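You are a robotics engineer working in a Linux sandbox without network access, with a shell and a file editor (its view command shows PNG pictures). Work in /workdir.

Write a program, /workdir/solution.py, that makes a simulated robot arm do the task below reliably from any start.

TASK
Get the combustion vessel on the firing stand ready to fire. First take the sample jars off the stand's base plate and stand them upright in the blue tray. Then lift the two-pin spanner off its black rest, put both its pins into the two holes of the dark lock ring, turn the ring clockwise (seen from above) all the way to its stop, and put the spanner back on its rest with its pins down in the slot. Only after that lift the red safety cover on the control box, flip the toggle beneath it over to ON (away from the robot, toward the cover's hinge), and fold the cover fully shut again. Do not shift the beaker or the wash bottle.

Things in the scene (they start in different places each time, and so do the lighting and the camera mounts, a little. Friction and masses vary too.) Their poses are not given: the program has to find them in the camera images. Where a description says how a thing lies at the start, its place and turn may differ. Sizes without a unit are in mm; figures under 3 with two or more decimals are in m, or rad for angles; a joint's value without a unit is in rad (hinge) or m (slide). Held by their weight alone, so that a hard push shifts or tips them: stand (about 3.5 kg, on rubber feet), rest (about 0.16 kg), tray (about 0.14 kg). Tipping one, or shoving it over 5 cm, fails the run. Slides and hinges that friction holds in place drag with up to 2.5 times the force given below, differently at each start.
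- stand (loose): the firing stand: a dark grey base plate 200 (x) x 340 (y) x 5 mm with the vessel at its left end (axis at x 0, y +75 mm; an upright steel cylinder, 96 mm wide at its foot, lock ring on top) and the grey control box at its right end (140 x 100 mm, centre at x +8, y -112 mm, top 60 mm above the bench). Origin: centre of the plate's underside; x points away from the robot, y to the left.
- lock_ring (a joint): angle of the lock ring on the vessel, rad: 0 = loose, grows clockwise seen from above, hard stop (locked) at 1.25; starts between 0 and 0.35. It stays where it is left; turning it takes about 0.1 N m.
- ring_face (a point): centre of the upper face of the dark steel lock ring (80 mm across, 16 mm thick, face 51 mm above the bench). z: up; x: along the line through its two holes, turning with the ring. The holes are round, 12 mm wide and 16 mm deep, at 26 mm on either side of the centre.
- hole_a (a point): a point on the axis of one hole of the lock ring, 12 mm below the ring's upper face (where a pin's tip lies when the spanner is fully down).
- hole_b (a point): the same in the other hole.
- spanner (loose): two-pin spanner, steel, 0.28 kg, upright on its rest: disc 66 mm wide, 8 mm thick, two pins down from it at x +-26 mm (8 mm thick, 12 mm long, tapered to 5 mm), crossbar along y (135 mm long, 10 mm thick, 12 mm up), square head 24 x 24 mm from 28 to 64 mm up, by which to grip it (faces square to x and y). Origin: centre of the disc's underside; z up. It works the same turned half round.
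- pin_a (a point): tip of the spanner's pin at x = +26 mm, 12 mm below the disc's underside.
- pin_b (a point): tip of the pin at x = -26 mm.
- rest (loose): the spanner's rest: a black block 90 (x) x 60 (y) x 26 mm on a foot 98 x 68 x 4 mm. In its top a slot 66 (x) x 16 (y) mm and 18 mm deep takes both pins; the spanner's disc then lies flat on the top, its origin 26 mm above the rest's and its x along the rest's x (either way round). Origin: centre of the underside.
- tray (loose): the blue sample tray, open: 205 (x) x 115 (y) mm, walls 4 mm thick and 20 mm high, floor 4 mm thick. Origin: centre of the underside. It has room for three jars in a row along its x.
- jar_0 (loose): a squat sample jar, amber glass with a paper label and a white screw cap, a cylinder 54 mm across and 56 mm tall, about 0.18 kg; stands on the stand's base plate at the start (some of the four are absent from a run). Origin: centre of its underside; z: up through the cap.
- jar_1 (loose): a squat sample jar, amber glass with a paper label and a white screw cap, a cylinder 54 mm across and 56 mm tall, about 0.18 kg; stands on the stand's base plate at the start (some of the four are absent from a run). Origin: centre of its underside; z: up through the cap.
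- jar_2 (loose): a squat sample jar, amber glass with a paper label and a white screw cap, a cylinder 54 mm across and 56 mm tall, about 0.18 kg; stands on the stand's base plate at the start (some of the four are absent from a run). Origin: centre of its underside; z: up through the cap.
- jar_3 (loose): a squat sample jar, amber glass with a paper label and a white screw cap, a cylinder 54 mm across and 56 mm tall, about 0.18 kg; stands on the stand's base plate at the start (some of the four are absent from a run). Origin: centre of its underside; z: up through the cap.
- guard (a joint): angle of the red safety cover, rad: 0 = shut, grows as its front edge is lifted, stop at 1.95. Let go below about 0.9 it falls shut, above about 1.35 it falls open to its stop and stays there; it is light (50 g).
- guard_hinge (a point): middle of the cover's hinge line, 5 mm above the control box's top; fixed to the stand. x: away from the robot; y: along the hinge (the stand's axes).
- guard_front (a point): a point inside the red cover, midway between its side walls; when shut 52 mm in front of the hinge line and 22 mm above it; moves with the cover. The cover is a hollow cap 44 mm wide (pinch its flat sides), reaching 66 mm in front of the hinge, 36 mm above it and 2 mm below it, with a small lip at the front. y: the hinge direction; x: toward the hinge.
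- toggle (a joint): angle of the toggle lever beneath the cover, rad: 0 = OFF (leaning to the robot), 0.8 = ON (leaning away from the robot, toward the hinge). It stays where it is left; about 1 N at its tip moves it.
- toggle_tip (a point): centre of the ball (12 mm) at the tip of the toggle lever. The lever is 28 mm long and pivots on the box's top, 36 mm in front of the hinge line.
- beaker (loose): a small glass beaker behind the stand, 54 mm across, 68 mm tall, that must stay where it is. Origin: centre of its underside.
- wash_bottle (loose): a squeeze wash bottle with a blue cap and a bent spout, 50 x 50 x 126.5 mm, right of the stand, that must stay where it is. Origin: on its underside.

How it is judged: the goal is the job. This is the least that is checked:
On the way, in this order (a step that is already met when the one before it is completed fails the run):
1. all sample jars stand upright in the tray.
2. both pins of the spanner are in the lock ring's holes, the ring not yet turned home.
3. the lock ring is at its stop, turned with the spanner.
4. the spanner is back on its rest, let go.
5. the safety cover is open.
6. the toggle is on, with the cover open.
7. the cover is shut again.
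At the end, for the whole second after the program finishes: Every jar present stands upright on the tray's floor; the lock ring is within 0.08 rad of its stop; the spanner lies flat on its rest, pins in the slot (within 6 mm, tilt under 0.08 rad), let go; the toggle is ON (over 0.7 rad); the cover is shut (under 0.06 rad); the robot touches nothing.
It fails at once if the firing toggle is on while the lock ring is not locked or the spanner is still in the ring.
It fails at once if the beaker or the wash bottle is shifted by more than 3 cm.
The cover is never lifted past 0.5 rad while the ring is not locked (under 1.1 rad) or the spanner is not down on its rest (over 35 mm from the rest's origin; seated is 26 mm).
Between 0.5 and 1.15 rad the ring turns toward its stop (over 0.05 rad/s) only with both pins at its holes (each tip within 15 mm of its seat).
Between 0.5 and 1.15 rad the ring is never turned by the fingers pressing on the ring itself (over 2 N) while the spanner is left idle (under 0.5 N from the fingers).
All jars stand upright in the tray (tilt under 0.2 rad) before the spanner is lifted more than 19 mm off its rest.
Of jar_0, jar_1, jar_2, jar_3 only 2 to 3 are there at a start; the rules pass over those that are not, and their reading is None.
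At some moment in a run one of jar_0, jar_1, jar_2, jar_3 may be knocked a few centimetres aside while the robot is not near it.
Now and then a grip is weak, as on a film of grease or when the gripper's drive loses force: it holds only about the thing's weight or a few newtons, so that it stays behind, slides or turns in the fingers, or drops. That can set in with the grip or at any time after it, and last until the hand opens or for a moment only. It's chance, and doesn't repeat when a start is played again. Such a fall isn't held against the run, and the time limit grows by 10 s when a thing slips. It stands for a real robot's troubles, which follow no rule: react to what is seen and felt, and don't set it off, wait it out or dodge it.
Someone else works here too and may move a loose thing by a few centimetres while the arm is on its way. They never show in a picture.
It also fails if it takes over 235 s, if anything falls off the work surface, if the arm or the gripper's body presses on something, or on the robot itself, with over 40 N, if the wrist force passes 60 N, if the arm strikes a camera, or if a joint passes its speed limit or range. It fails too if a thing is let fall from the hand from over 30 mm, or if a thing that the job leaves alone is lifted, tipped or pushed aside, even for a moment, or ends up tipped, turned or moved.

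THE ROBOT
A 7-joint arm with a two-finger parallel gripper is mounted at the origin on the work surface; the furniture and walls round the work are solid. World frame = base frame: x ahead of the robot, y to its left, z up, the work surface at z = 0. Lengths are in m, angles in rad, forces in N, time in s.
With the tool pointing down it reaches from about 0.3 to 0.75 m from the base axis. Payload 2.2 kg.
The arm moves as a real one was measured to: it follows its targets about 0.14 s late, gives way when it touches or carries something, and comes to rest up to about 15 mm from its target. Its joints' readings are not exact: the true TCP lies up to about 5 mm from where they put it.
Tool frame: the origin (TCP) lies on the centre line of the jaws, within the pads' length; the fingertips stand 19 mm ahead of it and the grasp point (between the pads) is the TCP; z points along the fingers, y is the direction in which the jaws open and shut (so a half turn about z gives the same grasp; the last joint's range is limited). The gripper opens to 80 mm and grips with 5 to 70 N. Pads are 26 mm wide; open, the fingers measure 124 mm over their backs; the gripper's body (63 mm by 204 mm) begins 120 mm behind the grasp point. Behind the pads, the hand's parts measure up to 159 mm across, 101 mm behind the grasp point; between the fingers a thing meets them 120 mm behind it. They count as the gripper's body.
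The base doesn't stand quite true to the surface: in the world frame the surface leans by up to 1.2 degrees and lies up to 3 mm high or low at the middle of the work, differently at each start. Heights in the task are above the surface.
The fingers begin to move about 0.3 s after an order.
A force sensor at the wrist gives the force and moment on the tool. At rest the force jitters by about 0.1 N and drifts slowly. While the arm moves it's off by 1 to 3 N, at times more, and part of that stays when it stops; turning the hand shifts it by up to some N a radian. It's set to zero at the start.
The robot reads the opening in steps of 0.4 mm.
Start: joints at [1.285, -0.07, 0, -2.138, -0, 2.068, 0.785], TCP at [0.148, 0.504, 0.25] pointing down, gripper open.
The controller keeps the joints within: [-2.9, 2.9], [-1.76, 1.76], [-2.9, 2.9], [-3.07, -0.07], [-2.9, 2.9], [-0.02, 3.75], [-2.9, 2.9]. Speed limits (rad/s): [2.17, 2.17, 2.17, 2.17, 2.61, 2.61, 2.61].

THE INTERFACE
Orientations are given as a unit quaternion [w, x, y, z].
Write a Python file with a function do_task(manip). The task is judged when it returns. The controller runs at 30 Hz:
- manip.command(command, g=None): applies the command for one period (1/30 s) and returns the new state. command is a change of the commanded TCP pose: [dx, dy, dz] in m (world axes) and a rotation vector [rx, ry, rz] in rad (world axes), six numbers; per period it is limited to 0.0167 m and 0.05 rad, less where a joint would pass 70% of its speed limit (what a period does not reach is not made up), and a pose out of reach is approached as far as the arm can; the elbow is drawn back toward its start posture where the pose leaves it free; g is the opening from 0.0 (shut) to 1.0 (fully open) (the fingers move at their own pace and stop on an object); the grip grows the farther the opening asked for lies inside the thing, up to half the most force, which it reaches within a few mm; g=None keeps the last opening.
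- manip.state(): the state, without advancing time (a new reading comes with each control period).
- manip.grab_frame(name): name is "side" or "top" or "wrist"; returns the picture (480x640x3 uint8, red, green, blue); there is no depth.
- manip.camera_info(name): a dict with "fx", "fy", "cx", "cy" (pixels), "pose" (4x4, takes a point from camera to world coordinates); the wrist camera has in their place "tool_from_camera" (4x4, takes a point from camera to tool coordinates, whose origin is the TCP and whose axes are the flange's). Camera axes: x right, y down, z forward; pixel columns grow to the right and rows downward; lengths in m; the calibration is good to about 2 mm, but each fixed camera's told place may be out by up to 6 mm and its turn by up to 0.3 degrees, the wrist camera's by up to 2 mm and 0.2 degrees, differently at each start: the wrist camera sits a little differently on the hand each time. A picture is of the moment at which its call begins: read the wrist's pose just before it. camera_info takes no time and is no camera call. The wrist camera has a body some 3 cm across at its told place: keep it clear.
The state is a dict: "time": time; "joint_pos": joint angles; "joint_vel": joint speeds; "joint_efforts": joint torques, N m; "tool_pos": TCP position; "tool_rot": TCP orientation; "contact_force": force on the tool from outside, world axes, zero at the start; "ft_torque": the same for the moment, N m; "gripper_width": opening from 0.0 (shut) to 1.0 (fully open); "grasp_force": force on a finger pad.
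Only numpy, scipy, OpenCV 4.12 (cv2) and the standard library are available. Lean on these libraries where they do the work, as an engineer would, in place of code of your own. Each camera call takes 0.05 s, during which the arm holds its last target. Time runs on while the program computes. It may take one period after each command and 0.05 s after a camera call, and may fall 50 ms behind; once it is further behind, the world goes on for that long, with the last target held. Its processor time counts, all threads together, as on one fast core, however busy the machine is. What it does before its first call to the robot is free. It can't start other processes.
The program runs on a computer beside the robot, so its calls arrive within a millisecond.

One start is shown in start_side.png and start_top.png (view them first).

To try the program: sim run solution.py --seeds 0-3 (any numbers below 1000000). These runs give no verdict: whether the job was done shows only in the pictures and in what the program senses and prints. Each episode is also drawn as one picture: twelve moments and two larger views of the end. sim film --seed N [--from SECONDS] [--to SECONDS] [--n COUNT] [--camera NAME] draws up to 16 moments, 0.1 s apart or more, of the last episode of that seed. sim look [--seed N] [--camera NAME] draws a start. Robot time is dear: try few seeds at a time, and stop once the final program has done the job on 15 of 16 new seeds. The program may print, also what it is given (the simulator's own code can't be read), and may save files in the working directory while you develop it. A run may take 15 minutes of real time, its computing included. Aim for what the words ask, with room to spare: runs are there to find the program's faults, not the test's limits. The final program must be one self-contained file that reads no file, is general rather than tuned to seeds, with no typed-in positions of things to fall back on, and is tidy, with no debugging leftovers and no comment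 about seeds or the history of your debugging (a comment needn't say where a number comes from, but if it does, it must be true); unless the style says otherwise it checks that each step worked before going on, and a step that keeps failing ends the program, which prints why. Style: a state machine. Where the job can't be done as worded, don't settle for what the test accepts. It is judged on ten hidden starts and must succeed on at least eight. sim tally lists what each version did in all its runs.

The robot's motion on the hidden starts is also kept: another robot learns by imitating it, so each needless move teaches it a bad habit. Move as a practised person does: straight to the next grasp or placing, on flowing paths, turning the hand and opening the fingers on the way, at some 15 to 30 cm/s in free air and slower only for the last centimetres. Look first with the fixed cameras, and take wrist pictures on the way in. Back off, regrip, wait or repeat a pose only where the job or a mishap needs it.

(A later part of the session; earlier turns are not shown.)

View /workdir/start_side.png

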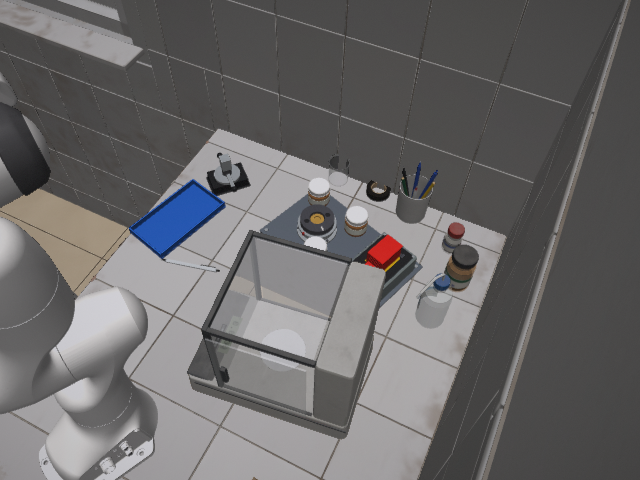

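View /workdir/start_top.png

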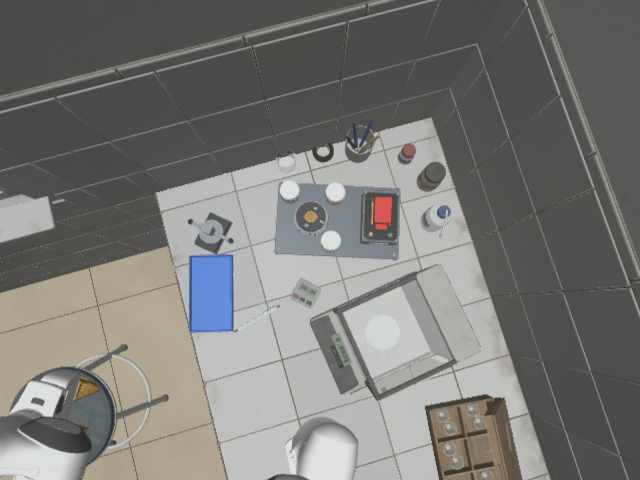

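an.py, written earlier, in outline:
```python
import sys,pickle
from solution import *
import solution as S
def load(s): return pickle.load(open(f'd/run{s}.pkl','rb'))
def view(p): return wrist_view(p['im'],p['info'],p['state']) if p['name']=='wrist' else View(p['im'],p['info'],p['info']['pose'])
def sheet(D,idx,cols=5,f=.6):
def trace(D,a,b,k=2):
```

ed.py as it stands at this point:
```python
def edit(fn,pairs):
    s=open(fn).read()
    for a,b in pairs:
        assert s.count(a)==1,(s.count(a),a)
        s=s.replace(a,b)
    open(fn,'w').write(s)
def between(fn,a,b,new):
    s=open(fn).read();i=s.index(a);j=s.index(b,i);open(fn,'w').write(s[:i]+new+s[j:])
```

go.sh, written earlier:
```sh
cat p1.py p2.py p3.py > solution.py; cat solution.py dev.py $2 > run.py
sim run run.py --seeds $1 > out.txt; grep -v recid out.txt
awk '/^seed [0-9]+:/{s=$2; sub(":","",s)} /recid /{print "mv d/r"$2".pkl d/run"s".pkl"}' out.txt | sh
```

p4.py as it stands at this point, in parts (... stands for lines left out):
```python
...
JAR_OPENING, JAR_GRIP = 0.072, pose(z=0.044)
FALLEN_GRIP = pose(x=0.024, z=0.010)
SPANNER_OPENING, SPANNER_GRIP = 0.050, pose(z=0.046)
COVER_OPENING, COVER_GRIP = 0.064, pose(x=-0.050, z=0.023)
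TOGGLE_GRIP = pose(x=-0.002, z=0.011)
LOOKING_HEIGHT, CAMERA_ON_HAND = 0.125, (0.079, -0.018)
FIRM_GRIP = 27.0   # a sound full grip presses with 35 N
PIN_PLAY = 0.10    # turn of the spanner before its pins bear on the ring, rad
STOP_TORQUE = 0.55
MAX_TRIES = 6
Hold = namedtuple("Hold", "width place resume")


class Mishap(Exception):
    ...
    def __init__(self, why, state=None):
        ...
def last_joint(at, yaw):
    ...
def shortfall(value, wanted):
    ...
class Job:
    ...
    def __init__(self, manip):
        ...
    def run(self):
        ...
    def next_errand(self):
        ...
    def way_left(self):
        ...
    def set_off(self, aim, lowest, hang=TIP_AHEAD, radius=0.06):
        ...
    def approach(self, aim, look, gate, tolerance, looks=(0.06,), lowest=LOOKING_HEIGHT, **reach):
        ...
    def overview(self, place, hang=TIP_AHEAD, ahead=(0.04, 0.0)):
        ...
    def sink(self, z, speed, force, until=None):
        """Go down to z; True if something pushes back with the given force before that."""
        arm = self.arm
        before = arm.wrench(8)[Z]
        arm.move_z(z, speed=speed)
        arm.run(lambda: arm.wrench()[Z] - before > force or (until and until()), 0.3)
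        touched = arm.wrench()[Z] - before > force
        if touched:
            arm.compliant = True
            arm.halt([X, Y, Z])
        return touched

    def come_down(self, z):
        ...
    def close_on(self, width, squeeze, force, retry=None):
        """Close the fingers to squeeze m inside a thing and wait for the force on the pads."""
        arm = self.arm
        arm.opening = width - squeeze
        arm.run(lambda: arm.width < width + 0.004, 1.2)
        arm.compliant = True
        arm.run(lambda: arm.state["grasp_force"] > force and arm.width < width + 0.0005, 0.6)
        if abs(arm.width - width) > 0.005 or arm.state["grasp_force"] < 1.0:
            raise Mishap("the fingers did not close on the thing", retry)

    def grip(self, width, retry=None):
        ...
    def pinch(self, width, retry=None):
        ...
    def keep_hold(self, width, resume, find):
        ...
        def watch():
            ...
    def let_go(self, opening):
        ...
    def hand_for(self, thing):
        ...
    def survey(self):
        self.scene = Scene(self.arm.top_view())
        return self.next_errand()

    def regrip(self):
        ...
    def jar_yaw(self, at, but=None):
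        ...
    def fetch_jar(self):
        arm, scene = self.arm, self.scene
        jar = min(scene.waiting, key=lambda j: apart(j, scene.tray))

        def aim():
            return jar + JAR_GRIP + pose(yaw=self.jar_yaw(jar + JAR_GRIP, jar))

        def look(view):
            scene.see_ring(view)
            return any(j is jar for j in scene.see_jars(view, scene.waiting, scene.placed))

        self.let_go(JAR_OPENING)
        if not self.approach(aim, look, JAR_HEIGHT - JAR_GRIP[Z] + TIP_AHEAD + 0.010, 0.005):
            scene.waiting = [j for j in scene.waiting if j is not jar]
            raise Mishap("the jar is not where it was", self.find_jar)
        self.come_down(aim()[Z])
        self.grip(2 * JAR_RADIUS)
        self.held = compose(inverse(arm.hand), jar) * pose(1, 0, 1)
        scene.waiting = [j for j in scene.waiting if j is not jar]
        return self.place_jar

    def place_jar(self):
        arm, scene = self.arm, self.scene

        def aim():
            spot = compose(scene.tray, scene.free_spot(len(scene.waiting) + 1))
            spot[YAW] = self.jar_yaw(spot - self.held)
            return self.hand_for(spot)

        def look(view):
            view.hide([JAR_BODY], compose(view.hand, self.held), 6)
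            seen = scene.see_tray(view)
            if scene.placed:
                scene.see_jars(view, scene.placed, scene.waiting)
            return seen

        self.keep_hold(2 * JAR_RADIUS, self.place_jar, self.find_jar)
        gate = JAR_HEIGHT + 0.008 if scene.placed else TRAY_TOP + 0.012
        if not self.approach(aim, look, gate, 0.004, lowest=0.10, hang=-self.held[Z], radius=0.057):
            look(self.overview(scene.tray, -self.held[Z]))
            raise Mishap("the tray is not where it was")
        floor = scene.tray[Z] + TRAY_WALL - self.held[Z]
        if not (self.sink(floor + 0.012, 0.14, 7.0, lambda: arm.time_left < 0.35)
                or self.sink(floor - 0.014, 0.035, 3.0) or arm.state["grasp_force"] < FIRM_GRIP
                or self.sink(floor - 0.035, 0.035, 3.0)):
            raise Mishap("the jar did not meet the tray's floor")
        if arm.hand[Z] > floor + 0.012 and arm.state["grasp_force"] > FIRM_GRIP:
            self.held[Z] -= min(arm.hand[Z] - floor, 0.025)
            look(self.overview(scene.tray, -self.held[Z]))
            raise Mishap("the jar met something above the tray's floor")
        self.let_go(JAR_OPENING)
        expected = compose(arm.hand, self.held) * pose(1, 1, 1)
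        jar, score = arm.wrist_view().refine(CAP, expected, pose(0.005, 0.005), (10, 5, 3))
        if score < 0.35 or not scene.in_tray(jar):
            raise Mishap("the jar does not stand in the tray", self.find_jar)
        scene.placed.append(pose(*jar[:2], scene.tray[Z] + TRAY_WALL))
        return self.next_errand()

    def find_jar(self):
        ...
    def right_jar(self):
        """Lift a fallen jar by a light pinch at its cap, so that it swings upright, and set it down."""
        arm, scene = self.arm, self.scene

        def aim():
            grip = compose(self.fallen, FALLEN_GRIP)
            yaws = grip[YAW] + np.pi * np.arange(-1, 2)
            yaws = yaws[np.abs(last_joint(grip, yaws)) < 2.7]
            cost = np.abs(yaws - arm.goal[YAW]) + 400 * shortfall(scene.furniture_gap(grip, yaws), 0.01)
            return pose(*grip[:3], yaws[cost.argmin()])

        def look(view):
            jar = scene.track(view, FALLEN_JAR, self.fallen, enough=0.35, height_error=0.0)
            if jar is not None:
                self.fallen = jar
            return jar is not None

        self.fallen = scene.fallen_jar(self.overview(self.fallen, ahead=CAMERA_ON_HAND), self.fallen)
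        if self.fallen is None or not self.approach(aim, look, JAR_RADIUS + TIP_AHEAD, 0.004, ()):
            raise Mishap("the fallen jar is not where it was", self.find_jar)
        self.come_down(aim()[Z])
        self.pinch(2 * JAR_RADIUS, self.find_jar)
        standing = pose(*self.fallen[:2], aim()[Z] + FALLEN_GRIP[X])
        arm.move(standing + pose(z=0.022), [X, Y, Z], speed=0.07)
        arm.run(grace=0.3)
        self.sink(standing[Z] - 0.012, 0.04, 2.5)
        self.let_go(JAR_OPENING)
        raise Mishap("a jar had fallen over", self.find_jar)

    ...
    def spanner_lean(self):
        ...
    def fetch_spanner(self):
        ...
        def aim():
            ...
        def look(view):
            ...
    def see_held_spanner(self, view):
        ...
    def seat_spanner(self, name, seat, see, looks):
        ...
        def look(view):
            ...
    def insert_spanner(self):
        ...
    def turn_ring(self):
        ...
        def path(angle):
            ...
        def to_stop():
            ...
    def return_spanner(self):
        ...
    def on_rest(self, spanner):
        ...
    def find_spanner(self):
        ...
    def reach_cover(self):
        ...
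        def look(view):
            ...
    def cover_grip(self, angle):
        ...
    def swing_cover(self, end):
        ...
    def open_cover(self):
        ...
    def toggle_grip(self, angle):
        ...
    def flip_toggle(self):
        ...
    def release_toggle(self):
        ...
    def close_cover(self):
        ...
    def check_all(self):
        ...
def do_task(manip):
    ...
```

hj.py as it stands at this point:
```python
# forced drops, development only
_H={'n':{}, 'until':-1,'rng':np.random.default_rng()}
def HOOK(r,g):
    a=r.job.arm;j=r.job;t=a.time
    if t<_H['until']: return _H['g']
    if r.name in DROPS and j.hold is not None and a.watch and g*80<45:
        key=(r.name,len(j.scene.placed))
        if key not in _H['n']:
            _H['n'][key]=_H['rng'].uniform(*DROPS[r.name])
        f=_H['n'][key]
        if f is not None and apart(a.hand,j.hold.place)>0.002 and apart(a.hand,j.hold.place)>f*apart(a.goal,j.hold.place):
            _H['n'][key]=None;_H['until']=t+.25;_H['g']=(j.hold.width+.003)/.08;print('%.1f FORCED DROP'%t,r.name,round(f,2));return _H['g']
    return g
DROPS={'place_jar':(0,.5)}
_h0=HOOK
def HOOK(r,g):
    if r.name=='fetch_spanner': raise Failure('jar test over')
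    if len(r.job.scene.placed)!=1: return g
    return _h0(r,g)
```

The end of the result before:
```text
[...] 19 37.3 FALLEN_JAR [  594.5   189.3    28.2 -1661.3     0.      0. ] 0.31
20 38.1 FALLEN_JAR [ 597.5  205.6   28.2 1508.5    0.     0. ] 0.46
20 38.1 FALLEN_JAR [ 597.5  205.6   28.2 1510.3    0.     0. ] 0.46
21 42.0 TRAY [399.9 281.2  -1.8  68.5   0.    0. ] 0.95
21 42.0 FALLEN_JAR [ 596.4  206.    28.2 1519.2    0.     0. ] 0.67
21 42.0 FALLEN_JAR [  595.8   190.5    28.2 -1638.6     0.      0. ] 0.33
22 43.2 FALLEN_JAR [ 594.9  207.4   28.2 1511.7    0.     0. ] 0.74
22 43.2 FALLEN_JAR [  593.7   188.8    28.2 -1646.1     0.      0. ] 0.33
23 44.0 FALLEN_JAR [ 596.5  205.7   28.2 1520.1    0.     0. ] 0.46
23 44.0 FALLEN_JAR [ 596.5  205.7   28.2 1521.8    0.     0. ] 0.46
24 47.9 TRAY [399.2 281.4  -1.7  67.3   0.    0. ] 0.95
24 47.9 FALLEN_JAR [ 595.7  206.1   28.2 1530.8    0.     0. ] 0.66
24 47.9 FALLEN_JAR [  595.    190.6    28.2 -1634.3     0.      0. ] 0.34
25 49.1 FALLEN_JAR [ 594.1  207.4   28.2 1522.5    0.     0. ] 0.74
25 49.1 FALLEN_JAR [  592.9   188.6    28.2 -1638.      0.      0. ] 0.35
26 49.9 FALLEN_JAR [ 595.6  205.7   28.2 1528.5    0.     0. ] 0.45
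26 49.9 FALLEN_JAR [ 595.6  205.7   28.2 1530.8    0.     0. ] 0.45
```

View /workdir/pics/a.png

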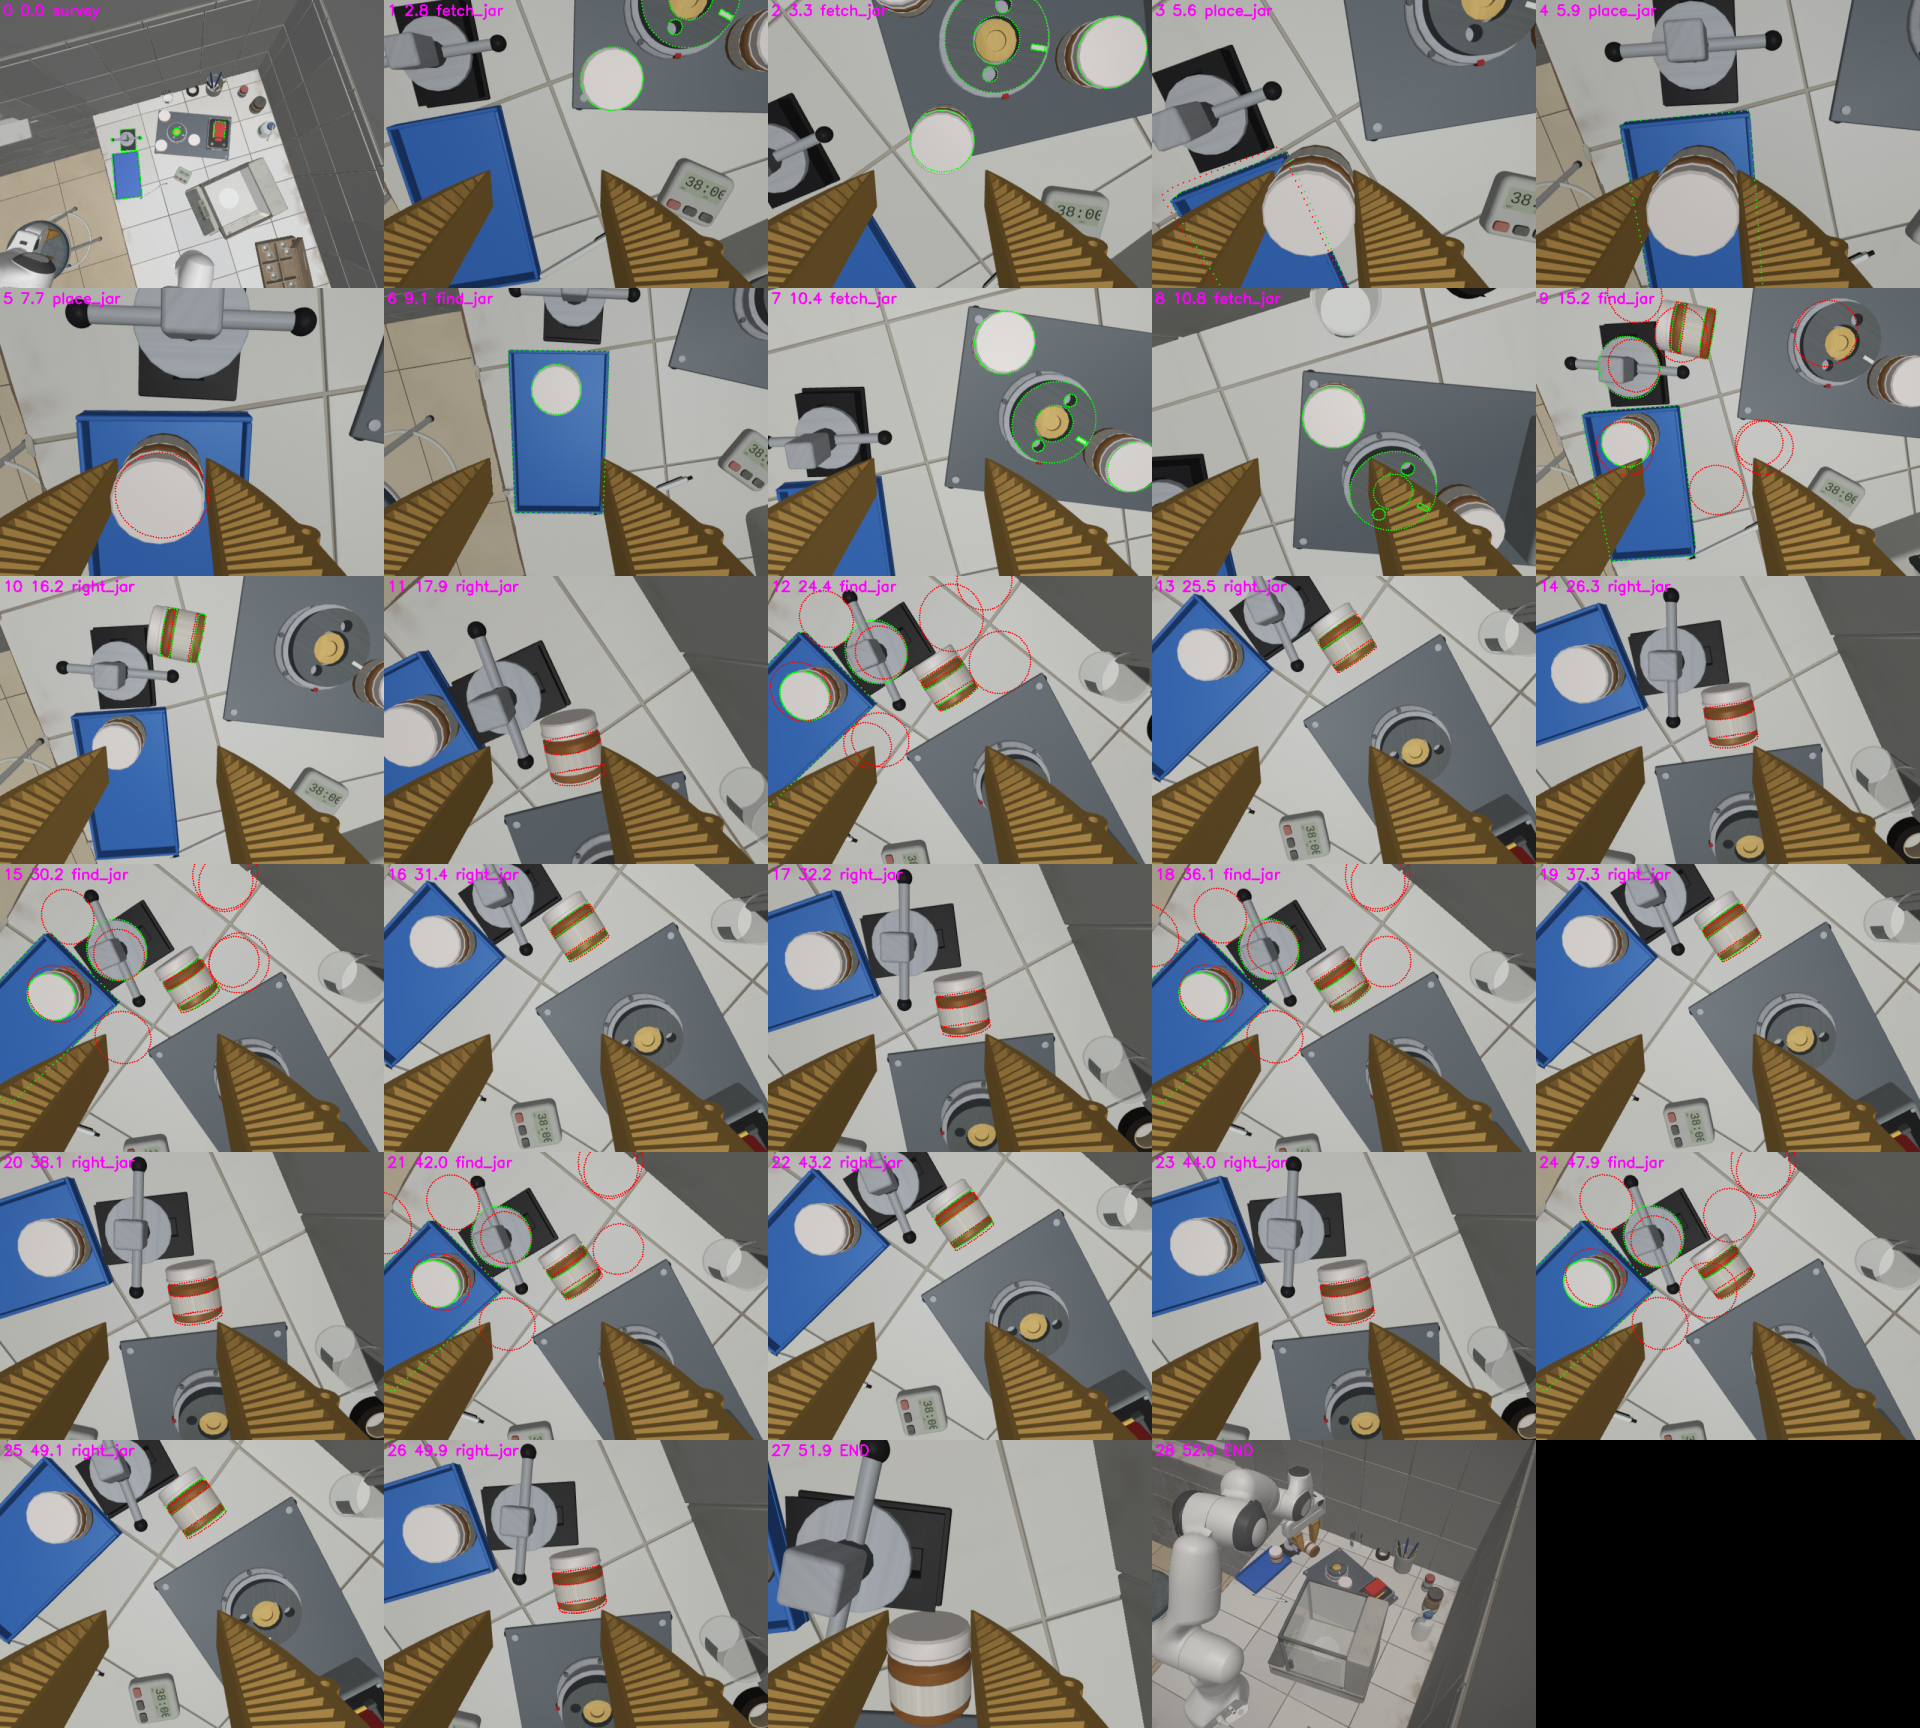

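```bash
cd /workdir && python3 -c "
from an import *
D=load(10)
trace(D,18.4,22.9,3);print();trace(D,26.6,28.3,3)
for s in (10,11,12,13,14):
  D=load(s)
  for i,p in enumerate(D['pics']):
    if p['phase']=='place_jar' and p['state']['gripper_width']*80>54:
        h=hand_pose(p['state']);v=view(p)
        f=p['fits'][0];print(s,i,'w%.1f'%(p['state']['gripper_width']*80),(compose(inverse(h),f[1])*1e3).round(1)[:3],round(f[2],2),end=' | ')
        for z in (-.05,-.044,-.038):
            m=v.refine(CAP,compose(h,pose(z=z))*pose(1,1,1),pose(.005,.005,.005),(10,5,3));print((compose(inverse(h),m.pose)*1e3).round(1)[:3],round(m.score,2),end=' ')
        print()
"
```

```text
18.41 right_ja 0 [ 604.1  240.8   72.7 1375.6   -1.5   -0.1] [ -0.3  -1.1 -17.8  19.9   1.5   0.1] [0.2 0.3 0.1] 0.00 w72.2 g72.0 F0.0
18.51 right_ja 0 [ 604.7  240.6   61.7 1384.4   -1.9    0.3] [ -0.9  -0.8 -16.4  11.1   1.9  -0.3] [ 0.3 -0.8 -0.2] -0.01 w72.2 g72.0 F0.0
18.61 right_ja 0 [ 604.8  240.5   51.6 1388.7   -2.     1.3] [ -1.   -0.8 -12.    6.9   2.   -1.3] [-1.1 -0.7 13.2] 0.04 w72.2 g53.4 F8.7
18.71 right_ja 0 [ 605.8  240.8   52.1 1392.5   -3.7   -1.5] [ -2.1  -1.1 -13.9   3.    3.7   1.5] [-2.1 -0.4 10.6] 0.04 w72.2 g53.4 F4.6
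18.81 right_ja 0 [ 606.   240.8   51.2 1393.2   -4.4   -2.5] [ -2.3  -1.  -13.    2.3   4.4   2.5] [-3.  -0.6 17.6] 0.09 w72.2 g53.4 F9.2
18.91 right_ja 0 [ 605.7  240.7   50.9 1394.4   -4.1   -2.2] [ -2.   -0.9 -12.7   1.2   4.1   2.2] [-4.7  0.5 19.5] 0.06 w71.0 g53.4 F9.7
19.01 right_ja 0 [ 604.9  240.9   50.3 1395.4   -3.5   -1. ] [ -1.1  -1.2 -12.1   0.1   3.5   1. ] [-4.3  0.3 23.2] 0.10 w63.0 g53.4 F12.1
19.11 right_ja 1 [ 604.5  241.1   49.7 1396.2   -3.7   -1.3] [ -0.8  -1.4 -11.5  -0.7   3.7   1.3] [-6.6  0.9 27.6] 0.11 w55.1 g53.4 F14.2
19.21 right_ja 1 [ 604.2  241.5   49.6 1397.9   -3.5   -1. ] [ -0.4  -1.9 -11.2  -2.3   3.5   1. ] [-8.  -0.5 29. ] 0.16 w53.5 g53.4 F14.8
19.31 right_ja 1 [ 604.2  241.4   49.6 1398.5   -3.5   -1. ] [-0.6 -2.4 -9.8 -2.9  3.5  1. ] [-6.7  0.4 28.3] 0.12 w53.5 g53.4 F14.7
19.41 right_ja 1 [ 604.2  241.4   49.7 1398.7   -3.4   -1.2] [-0.8 -3.8 -7.3 -3.1  3.4  1.2] [-6.9  0.9 27.6] 0.09 w53.5 g53.4 F14.2
19.51 right_ja 1 [ 604.4  241.3   49.9 1399.2   -3.5   -1.6] [-1.4 -5.7 -3.5 -3.7  3.5  1.6] [-6.   1.8 24.4] 0.08 w53.5 g53.4 F13.2
19.61 right_ja 1 [ 605.1  240.3   50.4 1399.5   -3.4   -3.2] [-2.6 -7.4  1.1 -3.9  3.4  3.2] [-4.2  3.2 19.6] 0.03 w53.5 g53.4 F10.9
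19.71 right_ja 1 [ 605.8  238.7   51.  1399.9   -3.    -5.2] [-3.8 -8.8  6.3 -4.3  3.   5.2] [-2.4  4.2 15. ] 0.01 w53.5 g53.4 F8.5
19.81 right_ja 1 [ 605.9  235.3   52.  1400.    -0.7   -6.6] [-4.5 -8.5 11.5 -4.4  0.7  6.6] [-1.   3.3  9.6] -0.04 w53.5 g53.4 F4.8
19.91 right_ja 1 [ 606.1  230.    53.1 1399.4    3.1   -8.1] [-5.2 -6.3 16.3 -3.8 -3.1  8.1] [0.2 1.6 3.6] -0.03 w53.5 g53.4 F1.9
20.01 right_ja 1 [ 605.7  224.4   54.4 1399.6    7.3   -8.8] [-5.3 -3.5 20.3 -4.  -7.3  8.8] [-0.3 -1.  -0.2] -0.00 w53.5 g53.4 F0.1
20.11 right_ja 1 [ 604.6  219.5   57.4 1400.    12.5   -7.1] [ -4.6  -0.8  21.6  -4.5 -12.5   7.1] [-0.3 -0.4 -1.3] -0.01 w53.5 g53.4 F0.0
20.21 right_ja 1 [ 604.6  217.3   63.3 1400.8   14.3   -8.2] [ -4.8  -0.1  18.8  -5.2 -14.3   8.2] [-0.2 -0.1  0.1] -0.01 w53.5 g53.4 F0.0
20.31 right_ja 1 [ 604.3  215.9   68.4 1401.5   13.7  -10.6] [ -4.7   0.4  15.4  -6.  -13.7  10.6] [ 0.   0.4 -0. ] 0.01 w53.5 g53.4 F0.0
20.41 right_ja 1 [ 603.3  214.3   70.6 1401.7   14.   -10.5] [ -3.7   1.9  13.6  -6.2 -14.   10.5] [-0.2 -0.2 -0. ] -0.02 w53.5 g53.4 F0.0
20.51 right_ja 1 [ 602.9  213.3   71.3 1401.5   14.4   -9.7] [ -3.4   2.8  12.9  -5.9 -14.4   9.7] [ 0.2 -0.2  0.1] 0.00 w53.5 g53.4 F0.0
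20.61 right_ja 1 [ 602.9  213.2   71.3 1401.4   14.1   -9.4] [ -3.4   2.9  12.9  -5.8 -14.1   9.4] [ 0.1 -0.2 -0. ] -0.01 w53.5 g53.4 F0.0
20.71 right_ja 1 [ 602.9  213.3   71.3 1401.4   13.8   -9.3] [ -3.3   2.8  12.9  -5.9 -13.8   9.3] [ 0.  -0.1 -0. ] -0.00 w53.5 g53.4 F0.0
20.81 right_ja 1 [ 602.9  213.2   71.3 1401.4   13.6   -9.1] [ -3.4   2.9  12.6  -5.8 -13.6   9.1] [-0.1 -0.1 -0.1] -0.01 w53.5 g53.4 F0.0
20.91 right_ja 1 [ 602.9  213.1   71.2 1401.3   13.6   -8.9] [ -3.3   3.   11.7  -5.7 -13.6   8.9] [-0.  -0.1 -0.1] -0.00 w53.5 g53.4 F0.0
21.01 right_ja 1 [ 602.6  212.9   70.9 1401.2   13.7   -8.2] [ -3.    3.2  10.3  -5.6 -13.7   8.2] [ 0.  -0.1 -0. ] -0.00 w53.5 g53.4 F0.0
21.11 right_ja 1 [ 601.9  212.6   70.3 1401.2   14.3   -6.8] [ -2.4   3.5   8.4  -5.6 -14.3   6.8] [ 0.  -0.1  0.3] -0.01 w53.5 g53.4 F0.0
21.21 right_ja 1 [ 600.9  212.1   69.4 1401.1   15.3   -4.7] [ -1.3   4.    6.3  -5.5 -15.3   4.7] [ 0.1 -0.3  0.1] -0.01 w53.5 g53.4 F0.0
21.31 right_ja 1 [ 599.5  211.5   68.  1401.    16.6   -2.3] [  0.    4.6   4.   -5.5 -16.6   2.3] [-0.1 -0.2  0.2] -0.00 w53.5 g53.4 F0.0
21.41 right_ja 1 [ 599.3  211.4   65.6 1400.9   16.2   -2.3] [  0.3   4.7   2.5  -5.4 -16.2   2.3] [-0.3  0.   0.5] -0.01 w53.5 g53.4 F0.0
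21.51 right_ja 1 [ 599.4  211.4   61.5 1400.9   15.4   -3. ] [  0.2   4.7   2.6  -5.4 -15.4   3. ] [ 0.7 -0.5  1. ] 0.00 w53.5 g53.4 F1.0
21.61 right_ja 1 [ 600.3  211.2   57.8 1400.8   14.2   -5. ] [ -0.8   4.9   2.5  -5.2 -14.2   5. ] [0.5 0.  1.1] 0.01 w53.5 g53.4 F0.7
21.71 right_ja 1 [ 600.7  211.1   54.4 1400.5   13.7   -5.8] [ -1.2   5.    2.6  -5.  -13.7   5.8] [ 0.9 -0.3  0.7] 0.02 w53.5 g53.4 F0.6
21.81 right_ja 1 [ 600.5  211.2   50.8 1400.8   13.9   -5.3] [ -1.    5.    3.5  -5.2 -13.9   5.3] [ 0.7 -0.3  0.7] -0.00 w53.5 g53.4 F0.6
21.91 right_ja 1 [ 600.7  211.2   47.7 1400.9   13.9   -5.7] [ -1.1   4.9   4.4  -5.4 -13.9   5.7] [ 0.8 -0.7  1.9] 0.00 w53.5 g53.4 F1.1
22.01 right_ja 1 [ 601.1  211.    45.9 1400.8   13.7   -6.8] [ -1.5   5.1   4.9  -5.3 -13.7   6.8] [ 1.  -0.8  2. ] 0.00 w53.5 g53.4 F1.2
22.11 right_ja 1 [ 601.3  211.    44.7 1400.8   13.7   -7.3] [ -1.7   5.1   5.6  -5.2 -13.7   7.3] [ 0.8 -0.7  2.4] -0.00 w53.5 g53.4 F1.3
22.21 right_ja 1 [ 601.3  210.9   43.7 1400.9   14.    -7.4] [ -1.7   5.2   6.5  -5.3 -14.    7.4] [ 1.  -0.7  2.2] -0.02 w53.5 g53.4 F1.3
22.31 right_ja 1 [ 601.3  210.9   43.2 1400.9   14.2   -7.4] [ -1.7   5.2   7.   -5.3 -14.2   7.4] [ 1.  -0.7  2.3] 0.01 w53.5 g53.4 F1.4
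22.41 right_ja 1 [ 601.3  210.9   43.2 1400.9   14.1   -7.4] [ -1.7   5.3   7.   -5.3 -14.1   7.4] [ 1.  -0.7  2.3] 0.00 w53.5 g53.4 F1.3
22.51 right_ja 1 [ 601.3  210.9   43.2 1400.9   14.1   -7.4] [ -1.7   5.3   7.   -5.3 -14.1   7.4] [ 0.9 -0.6  2.3] -0.01 w53.5 g72.0 F1.3
22.61 right_ja 1 [ 601.3  210.9   43.2 1400.9   14.1   -7.4] [ -1.7   5.3   7.   -5.3 -14.1   7.4] [ 0.9 -0.8  2.3] -0.00 w53.5 g72.0 F1.3
22.71 right_ja 1 [ 601.3  210.9   43.2 1400.9   14.1   -7.4] [ -1.7   5.3   7.   -5.3 -14.1   7.4] [ 0.9 -0.7  2.4] -0.01 w53.5 g72.0 F1.3
22.81 right_ja 1 [ 601.2  210.9   43.2 1400.8   14.    -7.2] [ -1.7   5.2   7.   -5.2 -14.    7.2] [ 0.8 -0.2  1.1] -0.00 w54.7 g72.0 F0.5

26.61 right_ja 0 [ 598.9  229.   129.8 1461.8    0.3    0.5] [  2.6   1.1 -25.9  18.8  -0.3  -0.5] [ 0.8  0.2 -1. ] 0.01 w72.2 g72.0 F0.0
26.71 right_ja 0 [ 600.7  229.7  113.2 1473.7    1.4    1.7] [  1.1   0.  -24.    7.7  -1.4  -1.7] [ 0.4 -0.4  0.3] -0.01 w72.2 g72.0 F0.0
26.81 right_ja 0 [ 602.8  230.6   97.  1479.1    0.5    0.8] [ -1.   -0.9 -20.3   2.3  -0.5  -0.8] [ 0.1 -0.  -0.2] 0.00 w72.2 g72.0 F0.0
26.91 right_ja 0 [ 603.7  231.1   82.2 1481.3   -0.1    1.2] [ -1.8  -1.4 -16.2   0.1   0.1  -1.2] [ 0.3 -0.4 -0.5] -0.01 w72.2 g72.0 F0.0
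27.01 right_ja 0 [ 603.2  230.8   70.4 1482.    -0.2    1.4] [ -1.3  -1.1 -15.6  -0.6   0.2  -1.4] [-0.3 -0.4 -0. ] -0.00 w72.2 g72.0 F0.0
27.11 right_ja 0 [ 602.4  229.9   60.7 1481.8   -0.5    0.3] [ -0.5  -0.3 -15.5  -0.3   0.5  -0.3] [ 0.1 -0.1 -0.2] -0.00 w72.2 g72.0 F0.0
27.21 right_ja 0 [ 601.7  229.3   51.8 1481.5   -0.9   -0.5] [  0.2   0.4 -12.2  -0.    0.9   0.5] [-0.2 -0.   4.6] -0.02 w72.2 g53.4 F2.8
27.31 right_ja 0 [ 602.3  227.9   45.5 1482.2    1.    -1.9] [-0.4  1.7 -7.3 -0.8 -1.   1.9] [ 0.8 -0.1  0.6] -0.02 w72.2 g53.4 F0.0
27.41 right_ja 0 [ 601.6  228.5   39.1 1483.3    1.2   -0.3] [ 0.2  1.2 -0.9 -1.8 -1.2  0.3] [ 0.5 -0.1 -0.4] -0.01 w72.2 g53.4 F0.5
27.51 right_ja 0 [ 602.1  229.1   37.  1483.8    0.1   -2.2] [-0.2  0.6  1.2 -2.3 -0.1  2.2] [ 0.  -0.4 -0. ] -0.01 w71.0 g53.4 F0.1
27.61 right_ja 0 [ 601.9  229.6   37.  1484.6    0.1   -2.1] [-0.   0.   1.2 -3.2 -0.1  2.1] [ 0.  -0.1  0.2] -0.00 w62.7 g53.4 F0.0
27.71 right_ja 1 [ 601.6  230.3   37.1 1485.8    0.1   -2.2] [ 0.2 -0.7  1.1 -4.3 -0.1  2.2] [-0.2 -0.2  0.2] -0.01 w55.1 g53.4 F0.0
27.81 right_ja 1 [ 601.6  230.4   37.1 1485.9    0.1   -2.2] [ 0.2 -0.7  1.1 -4.4 -0.1  2.2] [ 0.1 -0.2 -0.1] -0.01 w53.5 g53.4 F0.1
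27.91 right_ja 1 [ 601.6  230.3   37.1 1485.8    0.1   -2.2] [ 0.2 -0.6  1.1 -4.3 -0.1  2.2] [-0.1 -0.1 -0.1] -0.01 w53.5 g53.4 F0.2
28.01 right_ja 1 [ 601.6  230.3   37.1 1485.8    0.1   -2.2] [ 0.2 -0.7  1.1 -4.4 -0.1  2.2] [-0.1 -0.  -0.1] -0.01 w53.5 g53.4 F0.3
28.11 right_ja 1 [ 601.6  230.3   37.1 1485.8    0.2   -2.2] [ 0.2 -0.6  1.1 -4.3 -0.2  2.2] [-0.1 -0.1 -0.2] 0.00 w53.5 g53.4 F0.3
28.21 right_ja 1 [ 601.6  230.3   37.1 1485.9    0.3   -2.3] [ 0.2 -0.6  1.1 -4.4 -0.3  2.3] [-0.1 -0.1  0. ] -0.01 w53.5 g53.4 F0.3
10 5 w57.5 [ -0.   -2.4 -43.2] 0.17 | [  3.6  -1.2 -35.4] 0.54 [  5.2  -1.3 -30.7] 0.8 [ -2.1   0.2 -40.6] 1.0 
11 5 w56.7 [ -1.2  -1.8 -43.3] 0.47 | [  2.5  -1.8 -33.3] 0.5 [  3.5  -2.3 -30.1] 0.71 [  3.5  -2.6 -29.8] 0.86 
11 10 w57.1 [ -1.8  -0.5 -43.3] 0.56 | [  4.5  -2.  -37.4] 0.5 [ -0.2  -0.9 -39.1] 0.99 [ -0.2  -0.9 -39. ] 0.99 
11 15 w56.7 [ -3.5  -1.1 -43.1] 0.92 | [  3.3  -2.5 -34.7] 0.8 [  3.3  -2.7 -34.5] 0.86 [ -4.6  -0.9 -45.3] 0.99 
12 5 w57.5 [ -1.9  -0.5 -43. ] 1.0 | [  5.3  -1.8 -33.4] 0.78 [  5.   -1.9 -33.7] 0.76 [ -2.2  -0.4 -43.5] 1.0 
12 10 w57.5 [ -1.8  -0.  -44.8] 1.0 | [  5.3  -1.5 -35.2] 0.88 [ -2.    0.  -45.3] 1.0 [ -2.    0.  -45.3] 1.0 
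13 5 w57.1 [ -2.1  -2.4 -42.8] 0.94 | [  3.9  -3.5 -35.2] 0.83 [  3.9  -3.6 -35.3] 0.82 [ -3.2  -2.1 -45.1] 0.97 
13 10 w57.5 [ -0.7  -1.6 -43.5] 1.0 | [  6.5  -3.  -33.2] 0.81 [ -0.2  -1.7 -42.6] 1.0 [ -0.2  -1.7 -42.6] 1.0 
13 15 w57.1 [ -0.6  -1.2 -42.8] 0.45 | [  3.7  -3.5 -37.4] 0.82 [ -3.6  -1.9 -47.7] 0.96 [ -3.6  -1.9 -47.7] 0.96 
14 5 w57.5 [ -0.3  -1.1 -42.7] 0.7 | [  5.4  -2.7 -35.8] 0.83 [ -1.7  -1.1 -45.7] 1.0 [ -1.7  -1.1 -45.7] 1.0 
14 10 w57.1 [ -2.3  -1.1 -45.3] 0.88 | [  4.   -2.5 -37.2] 0.87 [ -3.5  -1.  -47.7] 1.0 [ -3.5  -1.  -47.7] 1.0 
14 15 w57.5 [ -1.5  -0.8 -42.9] 0.96 | [  5.8  -2.2 -33. ] 0.85 [ -1.6  -0.7 -43. ] 0.96 [ -1.6  -0.7 -43.1] 0.96
```

```bash
cd /workdir && cat > e6.py <<'EOF'
from ed import *
between('p4.py','        expected = compose(arm.hand, self.held) * pose(1, 1, 1)','        return self.next_errand()','''        expected = compose(arm.hand, self.held + pose(z=0.005)) * pose(1, 1, 1)
        jar, score = arm.wrist_view().refine(CAP, expected, pose(0.005, 0.005, 0.005), (10, 5, 3))
        jar[Z] = scene.tray[Z] + TRAY_WALL
        if score < 0.65 or not scene.in_tray(jar):
            raise Mishap("the jar is not seen to stand in the tray", self.find_jar)
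        scene.placed.append(jar)
''')
between('p4.py','        self.come_down(aim()[Z])\n        self.pinch(2 * JAR_RADIUS','        self.let_go(JAR_OPENING)\n        raise Mishap("a jar had','''        self.come_down(aim()[Z])
        self.close_on(2 * JAR_RADIUS, 0.001, 0.0, self.find_jar)
        arm.watch = hold_lightly
        arm.run(lambda: arm.state["grasp_force"] > 0.8 * LIGHT_GRIP, 4.0)
        standing = pose(*self.fallen[:2], aim()[Z] + FALLEN_GRIP[X])
        arm.move(standing + pose(z=0.025), [X, Y, Z], speed=0.07)
        arm.run(grace=0.3)
        self.sink(standing[Z] - 0.015, 0.04, 2.5)
''')
edit('p4.py',[('''        self.fallen = scene.fallen_jar(self.overview(''','''        def hold_lightly():
            arm.opening += 0.00025 * PERIOD * (arm.state["grasp_force"] - LIGHT_GRIP)

        self.fallen = scene.fallen_jar(self.overview('''),
('PIN_PLAY = 0.10 ','LIGHT_GRIP = 2.5   # just carries a jar\nPIN_PLAY = 0.10 '),
('''        arm.run(lambda: arm.width < width + 0.004, 1.2)
        arm.compliant = True
''','''        before = arm.wrench(8)[Z]
        arm.run(lambda: arm.width < width + 0.004 or arm.wrench()[Z] - before > 10.0, 1.2)
        arm.compliant = True
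        if arm.width > width + 0.004:
            raise Mishap("the fingers are caught on something", retry)
'''),
('arm.state["grasp_force"] > force and','arm.state["grasp_force"] >= force and'),
('arm.state["grasp_force"] < 1.0:','arm.state["grasp_force"] < min(force, 1.0):'),
])
EOF
python3 e6.py; sh go.sh 12 hj.py; python3 an.py 12 | grep -v -e CAP -e RING
```

View /workdir/pics/a.png

```text
seed 12: ran (23.47 s, 0.61 s of it while the program computed)
  peaks (forces smoothed over 0.04 s; joint_speed as a share of its limit): {'wrist_N': 7.35, 'joint_speed': 0.34}; upsets: ['jar_0 knocked at 16.8 s']
  printed:
    5.4 s, place_jar: the grip is weak
    14.1 FORCED DROP place_jar 0.22
    14.8 s, place_jar: the thing slipped out of the fingers
    17.7 s, right_jar: the fallen jar is not where it was
    Stopped: a jar is missing and is not to be seen anywhere
    end 22.1
seed 12 drawn, picture: /workdir/pics/film_32_12.png
1 run
0.00 survey
0.30 fetch_jar
5.23 place_jar
5.43 regrip
6.53 place_jar
9.13 touch 15.2 mm above target; off [ 0.   0.   0.  -4.1 -0.3 -0.6]
9.58 fetch_jar
12.92 place_jar
14.80 find_jar
16.71 right_jar
17.76 find_jar
0 0.0 TRAY [559.8 271.    0.  104.6   0.    0. ] 1.00
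0 0.0 LOADED_REST [ 392.8  278.9    0.  -417.3    0.     0. ] 0.80
0 0.0 BRASS_BOSS [577.6  39.   51.    0.    0.    0. ] 1.00
0 0.0 COVER [ 586.6 -154.5   65.  -216.4    0.     0. ] 1.00
3 7.7 TRAY [559.8 271.    0.  104.6   0.    0. ] 0.00
3 7.7 TRAY [554.4 266.6  -5.1 105.9   0.    0. ] 1.00
4 8.0 TRAY [555.  265.1  -4.1 106.9   0.    0. ] 1.00
8 14.5 TRAY [555.2 266.6  -6.6 107.4   0.    0. ] 1.00
9 16.6 TRAY [555.  278.4  -6.4  -1.5   0.    0. ] 1.00
9 16.6 FALLEN_JAR [  602.4   158.3    28.6 -1590.6     0.      0. ] 0.48
9 16.6 FALLEN_JAR [ 602.8  175.4   28.6 1536.7    0.     0. ] 0.77
11 18.7 TRAY [554.3 279.3  -7.9  -0.5   0.    0. ] 1.00
12 20.0 TRAY [555.5 277.9  -5.6  -1.6   0.    0. ] 1.00
13 21.9 TRAY [553.8 281.6  -5.7  -0.2   0.    0. ] 1.00
```

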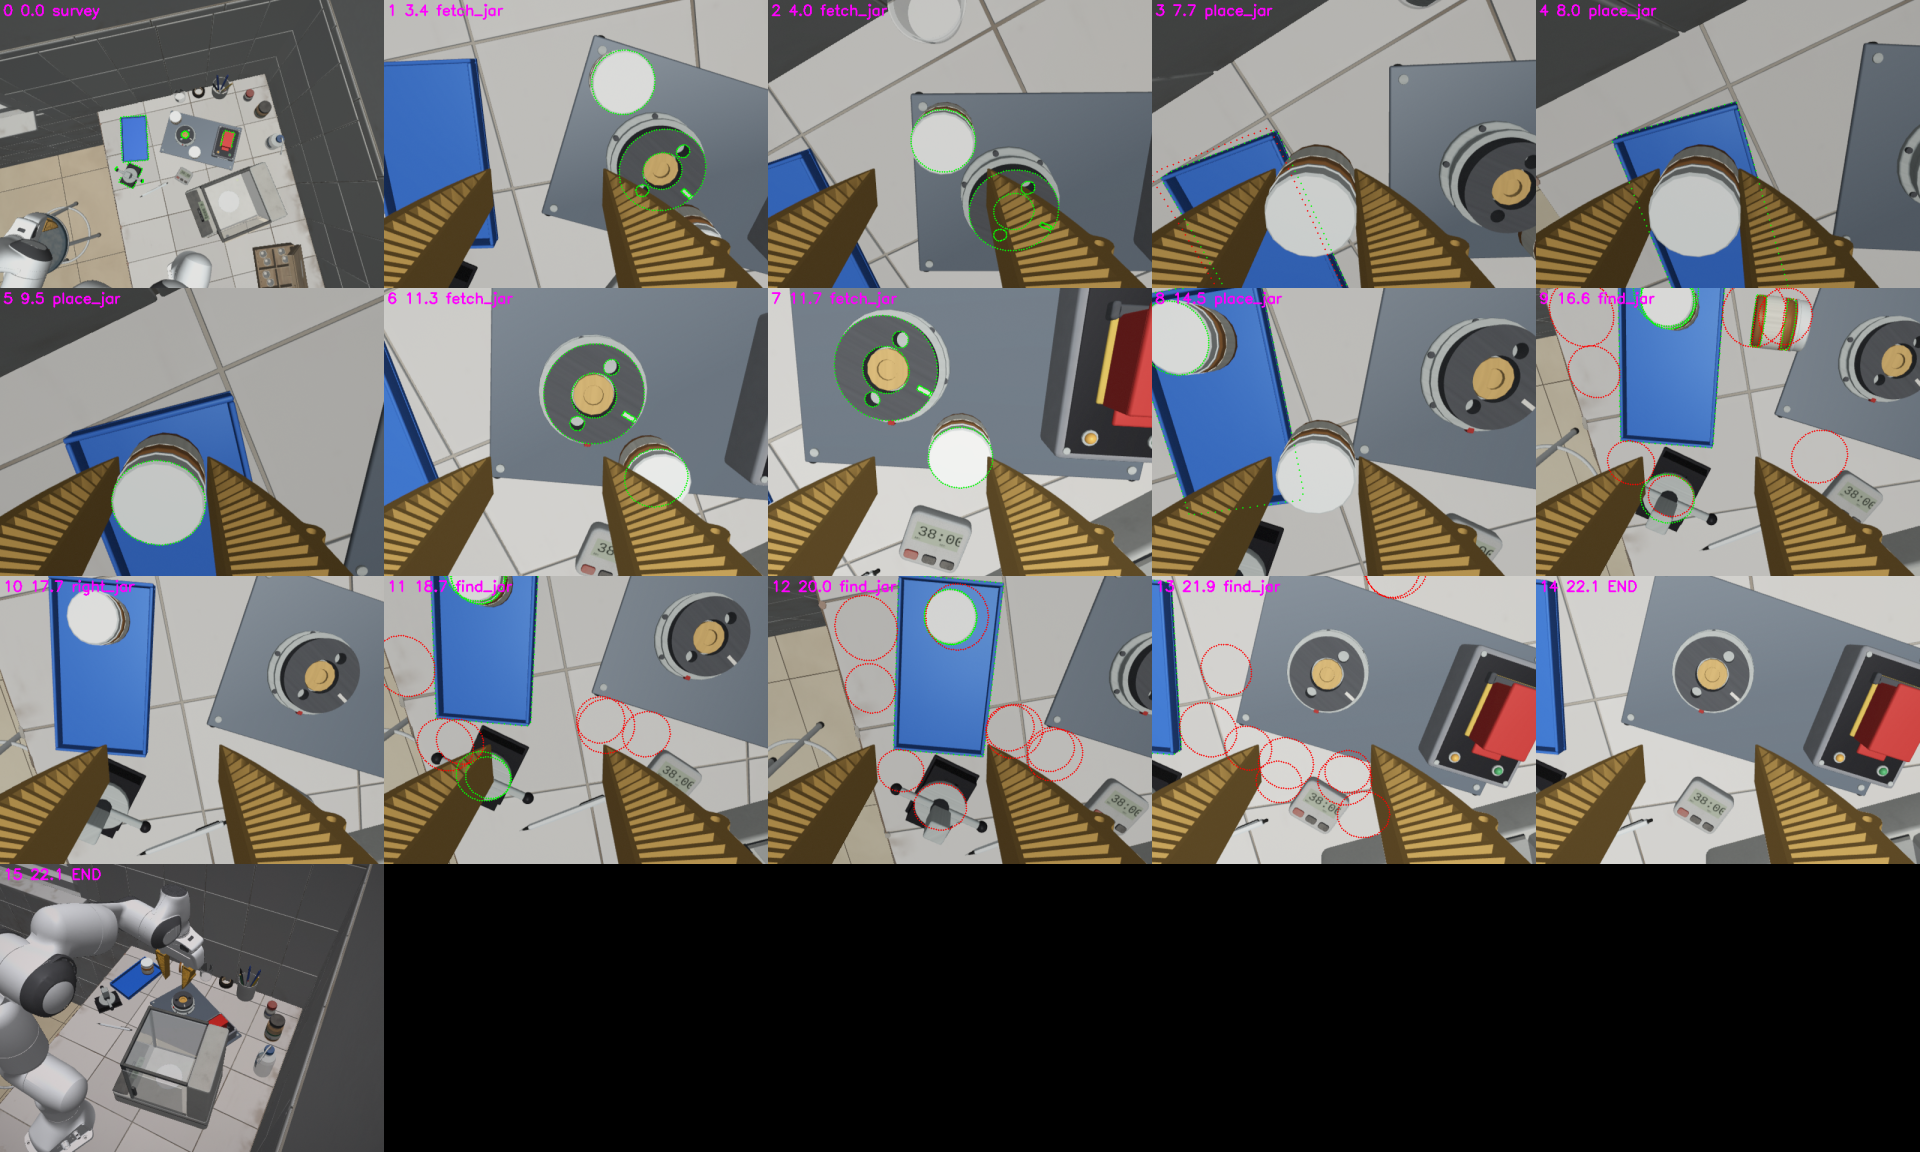

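```bash
cd /workdir && sed -i "s/DROPS={'place_jar':(0,.5)}/DROPS={'place_jar':(.4,.41)}/; s/placed)!=1/placed)!=0/; s/if r.name=='fetch_spanner'/if len(r.job.scene.placed)/" hj.py && sh go.sh 10 hj.py; python3 an.py 10 | grep -v -e CAP -e RING
```

View /workdir/pics/a.png

```text
seed 10: ran (9.53 s, 0.23 s of it while the program computed)
  peaks (forces smoothed over 0.04 s; joint_speed as a share of its limit): {'wrist_N': 3.02, 'joint_speed': 0.2}
  printed:
    5.6 FORCED DROP place_jar 0.41
    6.3 s, place_jar: the thing slipped out of the fingers
    Stopped: jar test over
    end 8.1
seed 10 drawn, picture: /workdir/pics/film_33_10.png
1 run
0.00 survey
0.28 fetch_jar
4.52 place_jar
6.28 find_jar
8.13 fetch_jar
0 0.0 TRAY [404.4 289.2   0.   90.8   0.    0. ] 1.00
0 0.0 LOADED_REST [566.1 285.    0.   39.8   0.    0. ] 0.95
0 0.0 BRASS_BOSS [589.1  58.2  51.    0.    0.    0. ] 1.00
0 0.0 COVER [ 620.3 -134.    65.  -112.9    0.     0. ] 1.00
3 5.6 TRAY [404.4 289.2   0.   90.8   0.    0. ] 0.00
3 5.6 TRAY [396.3 285.8  -3.3  94.2   0.    0. ] 0.93
4 5.9 TRAY [397.4 283.2  -0.7  89.1   0.    0. ] 1.00
5 8.1 TRAY [397.7 286.2   0.7 132.3   0.    0. ] 1.00
```

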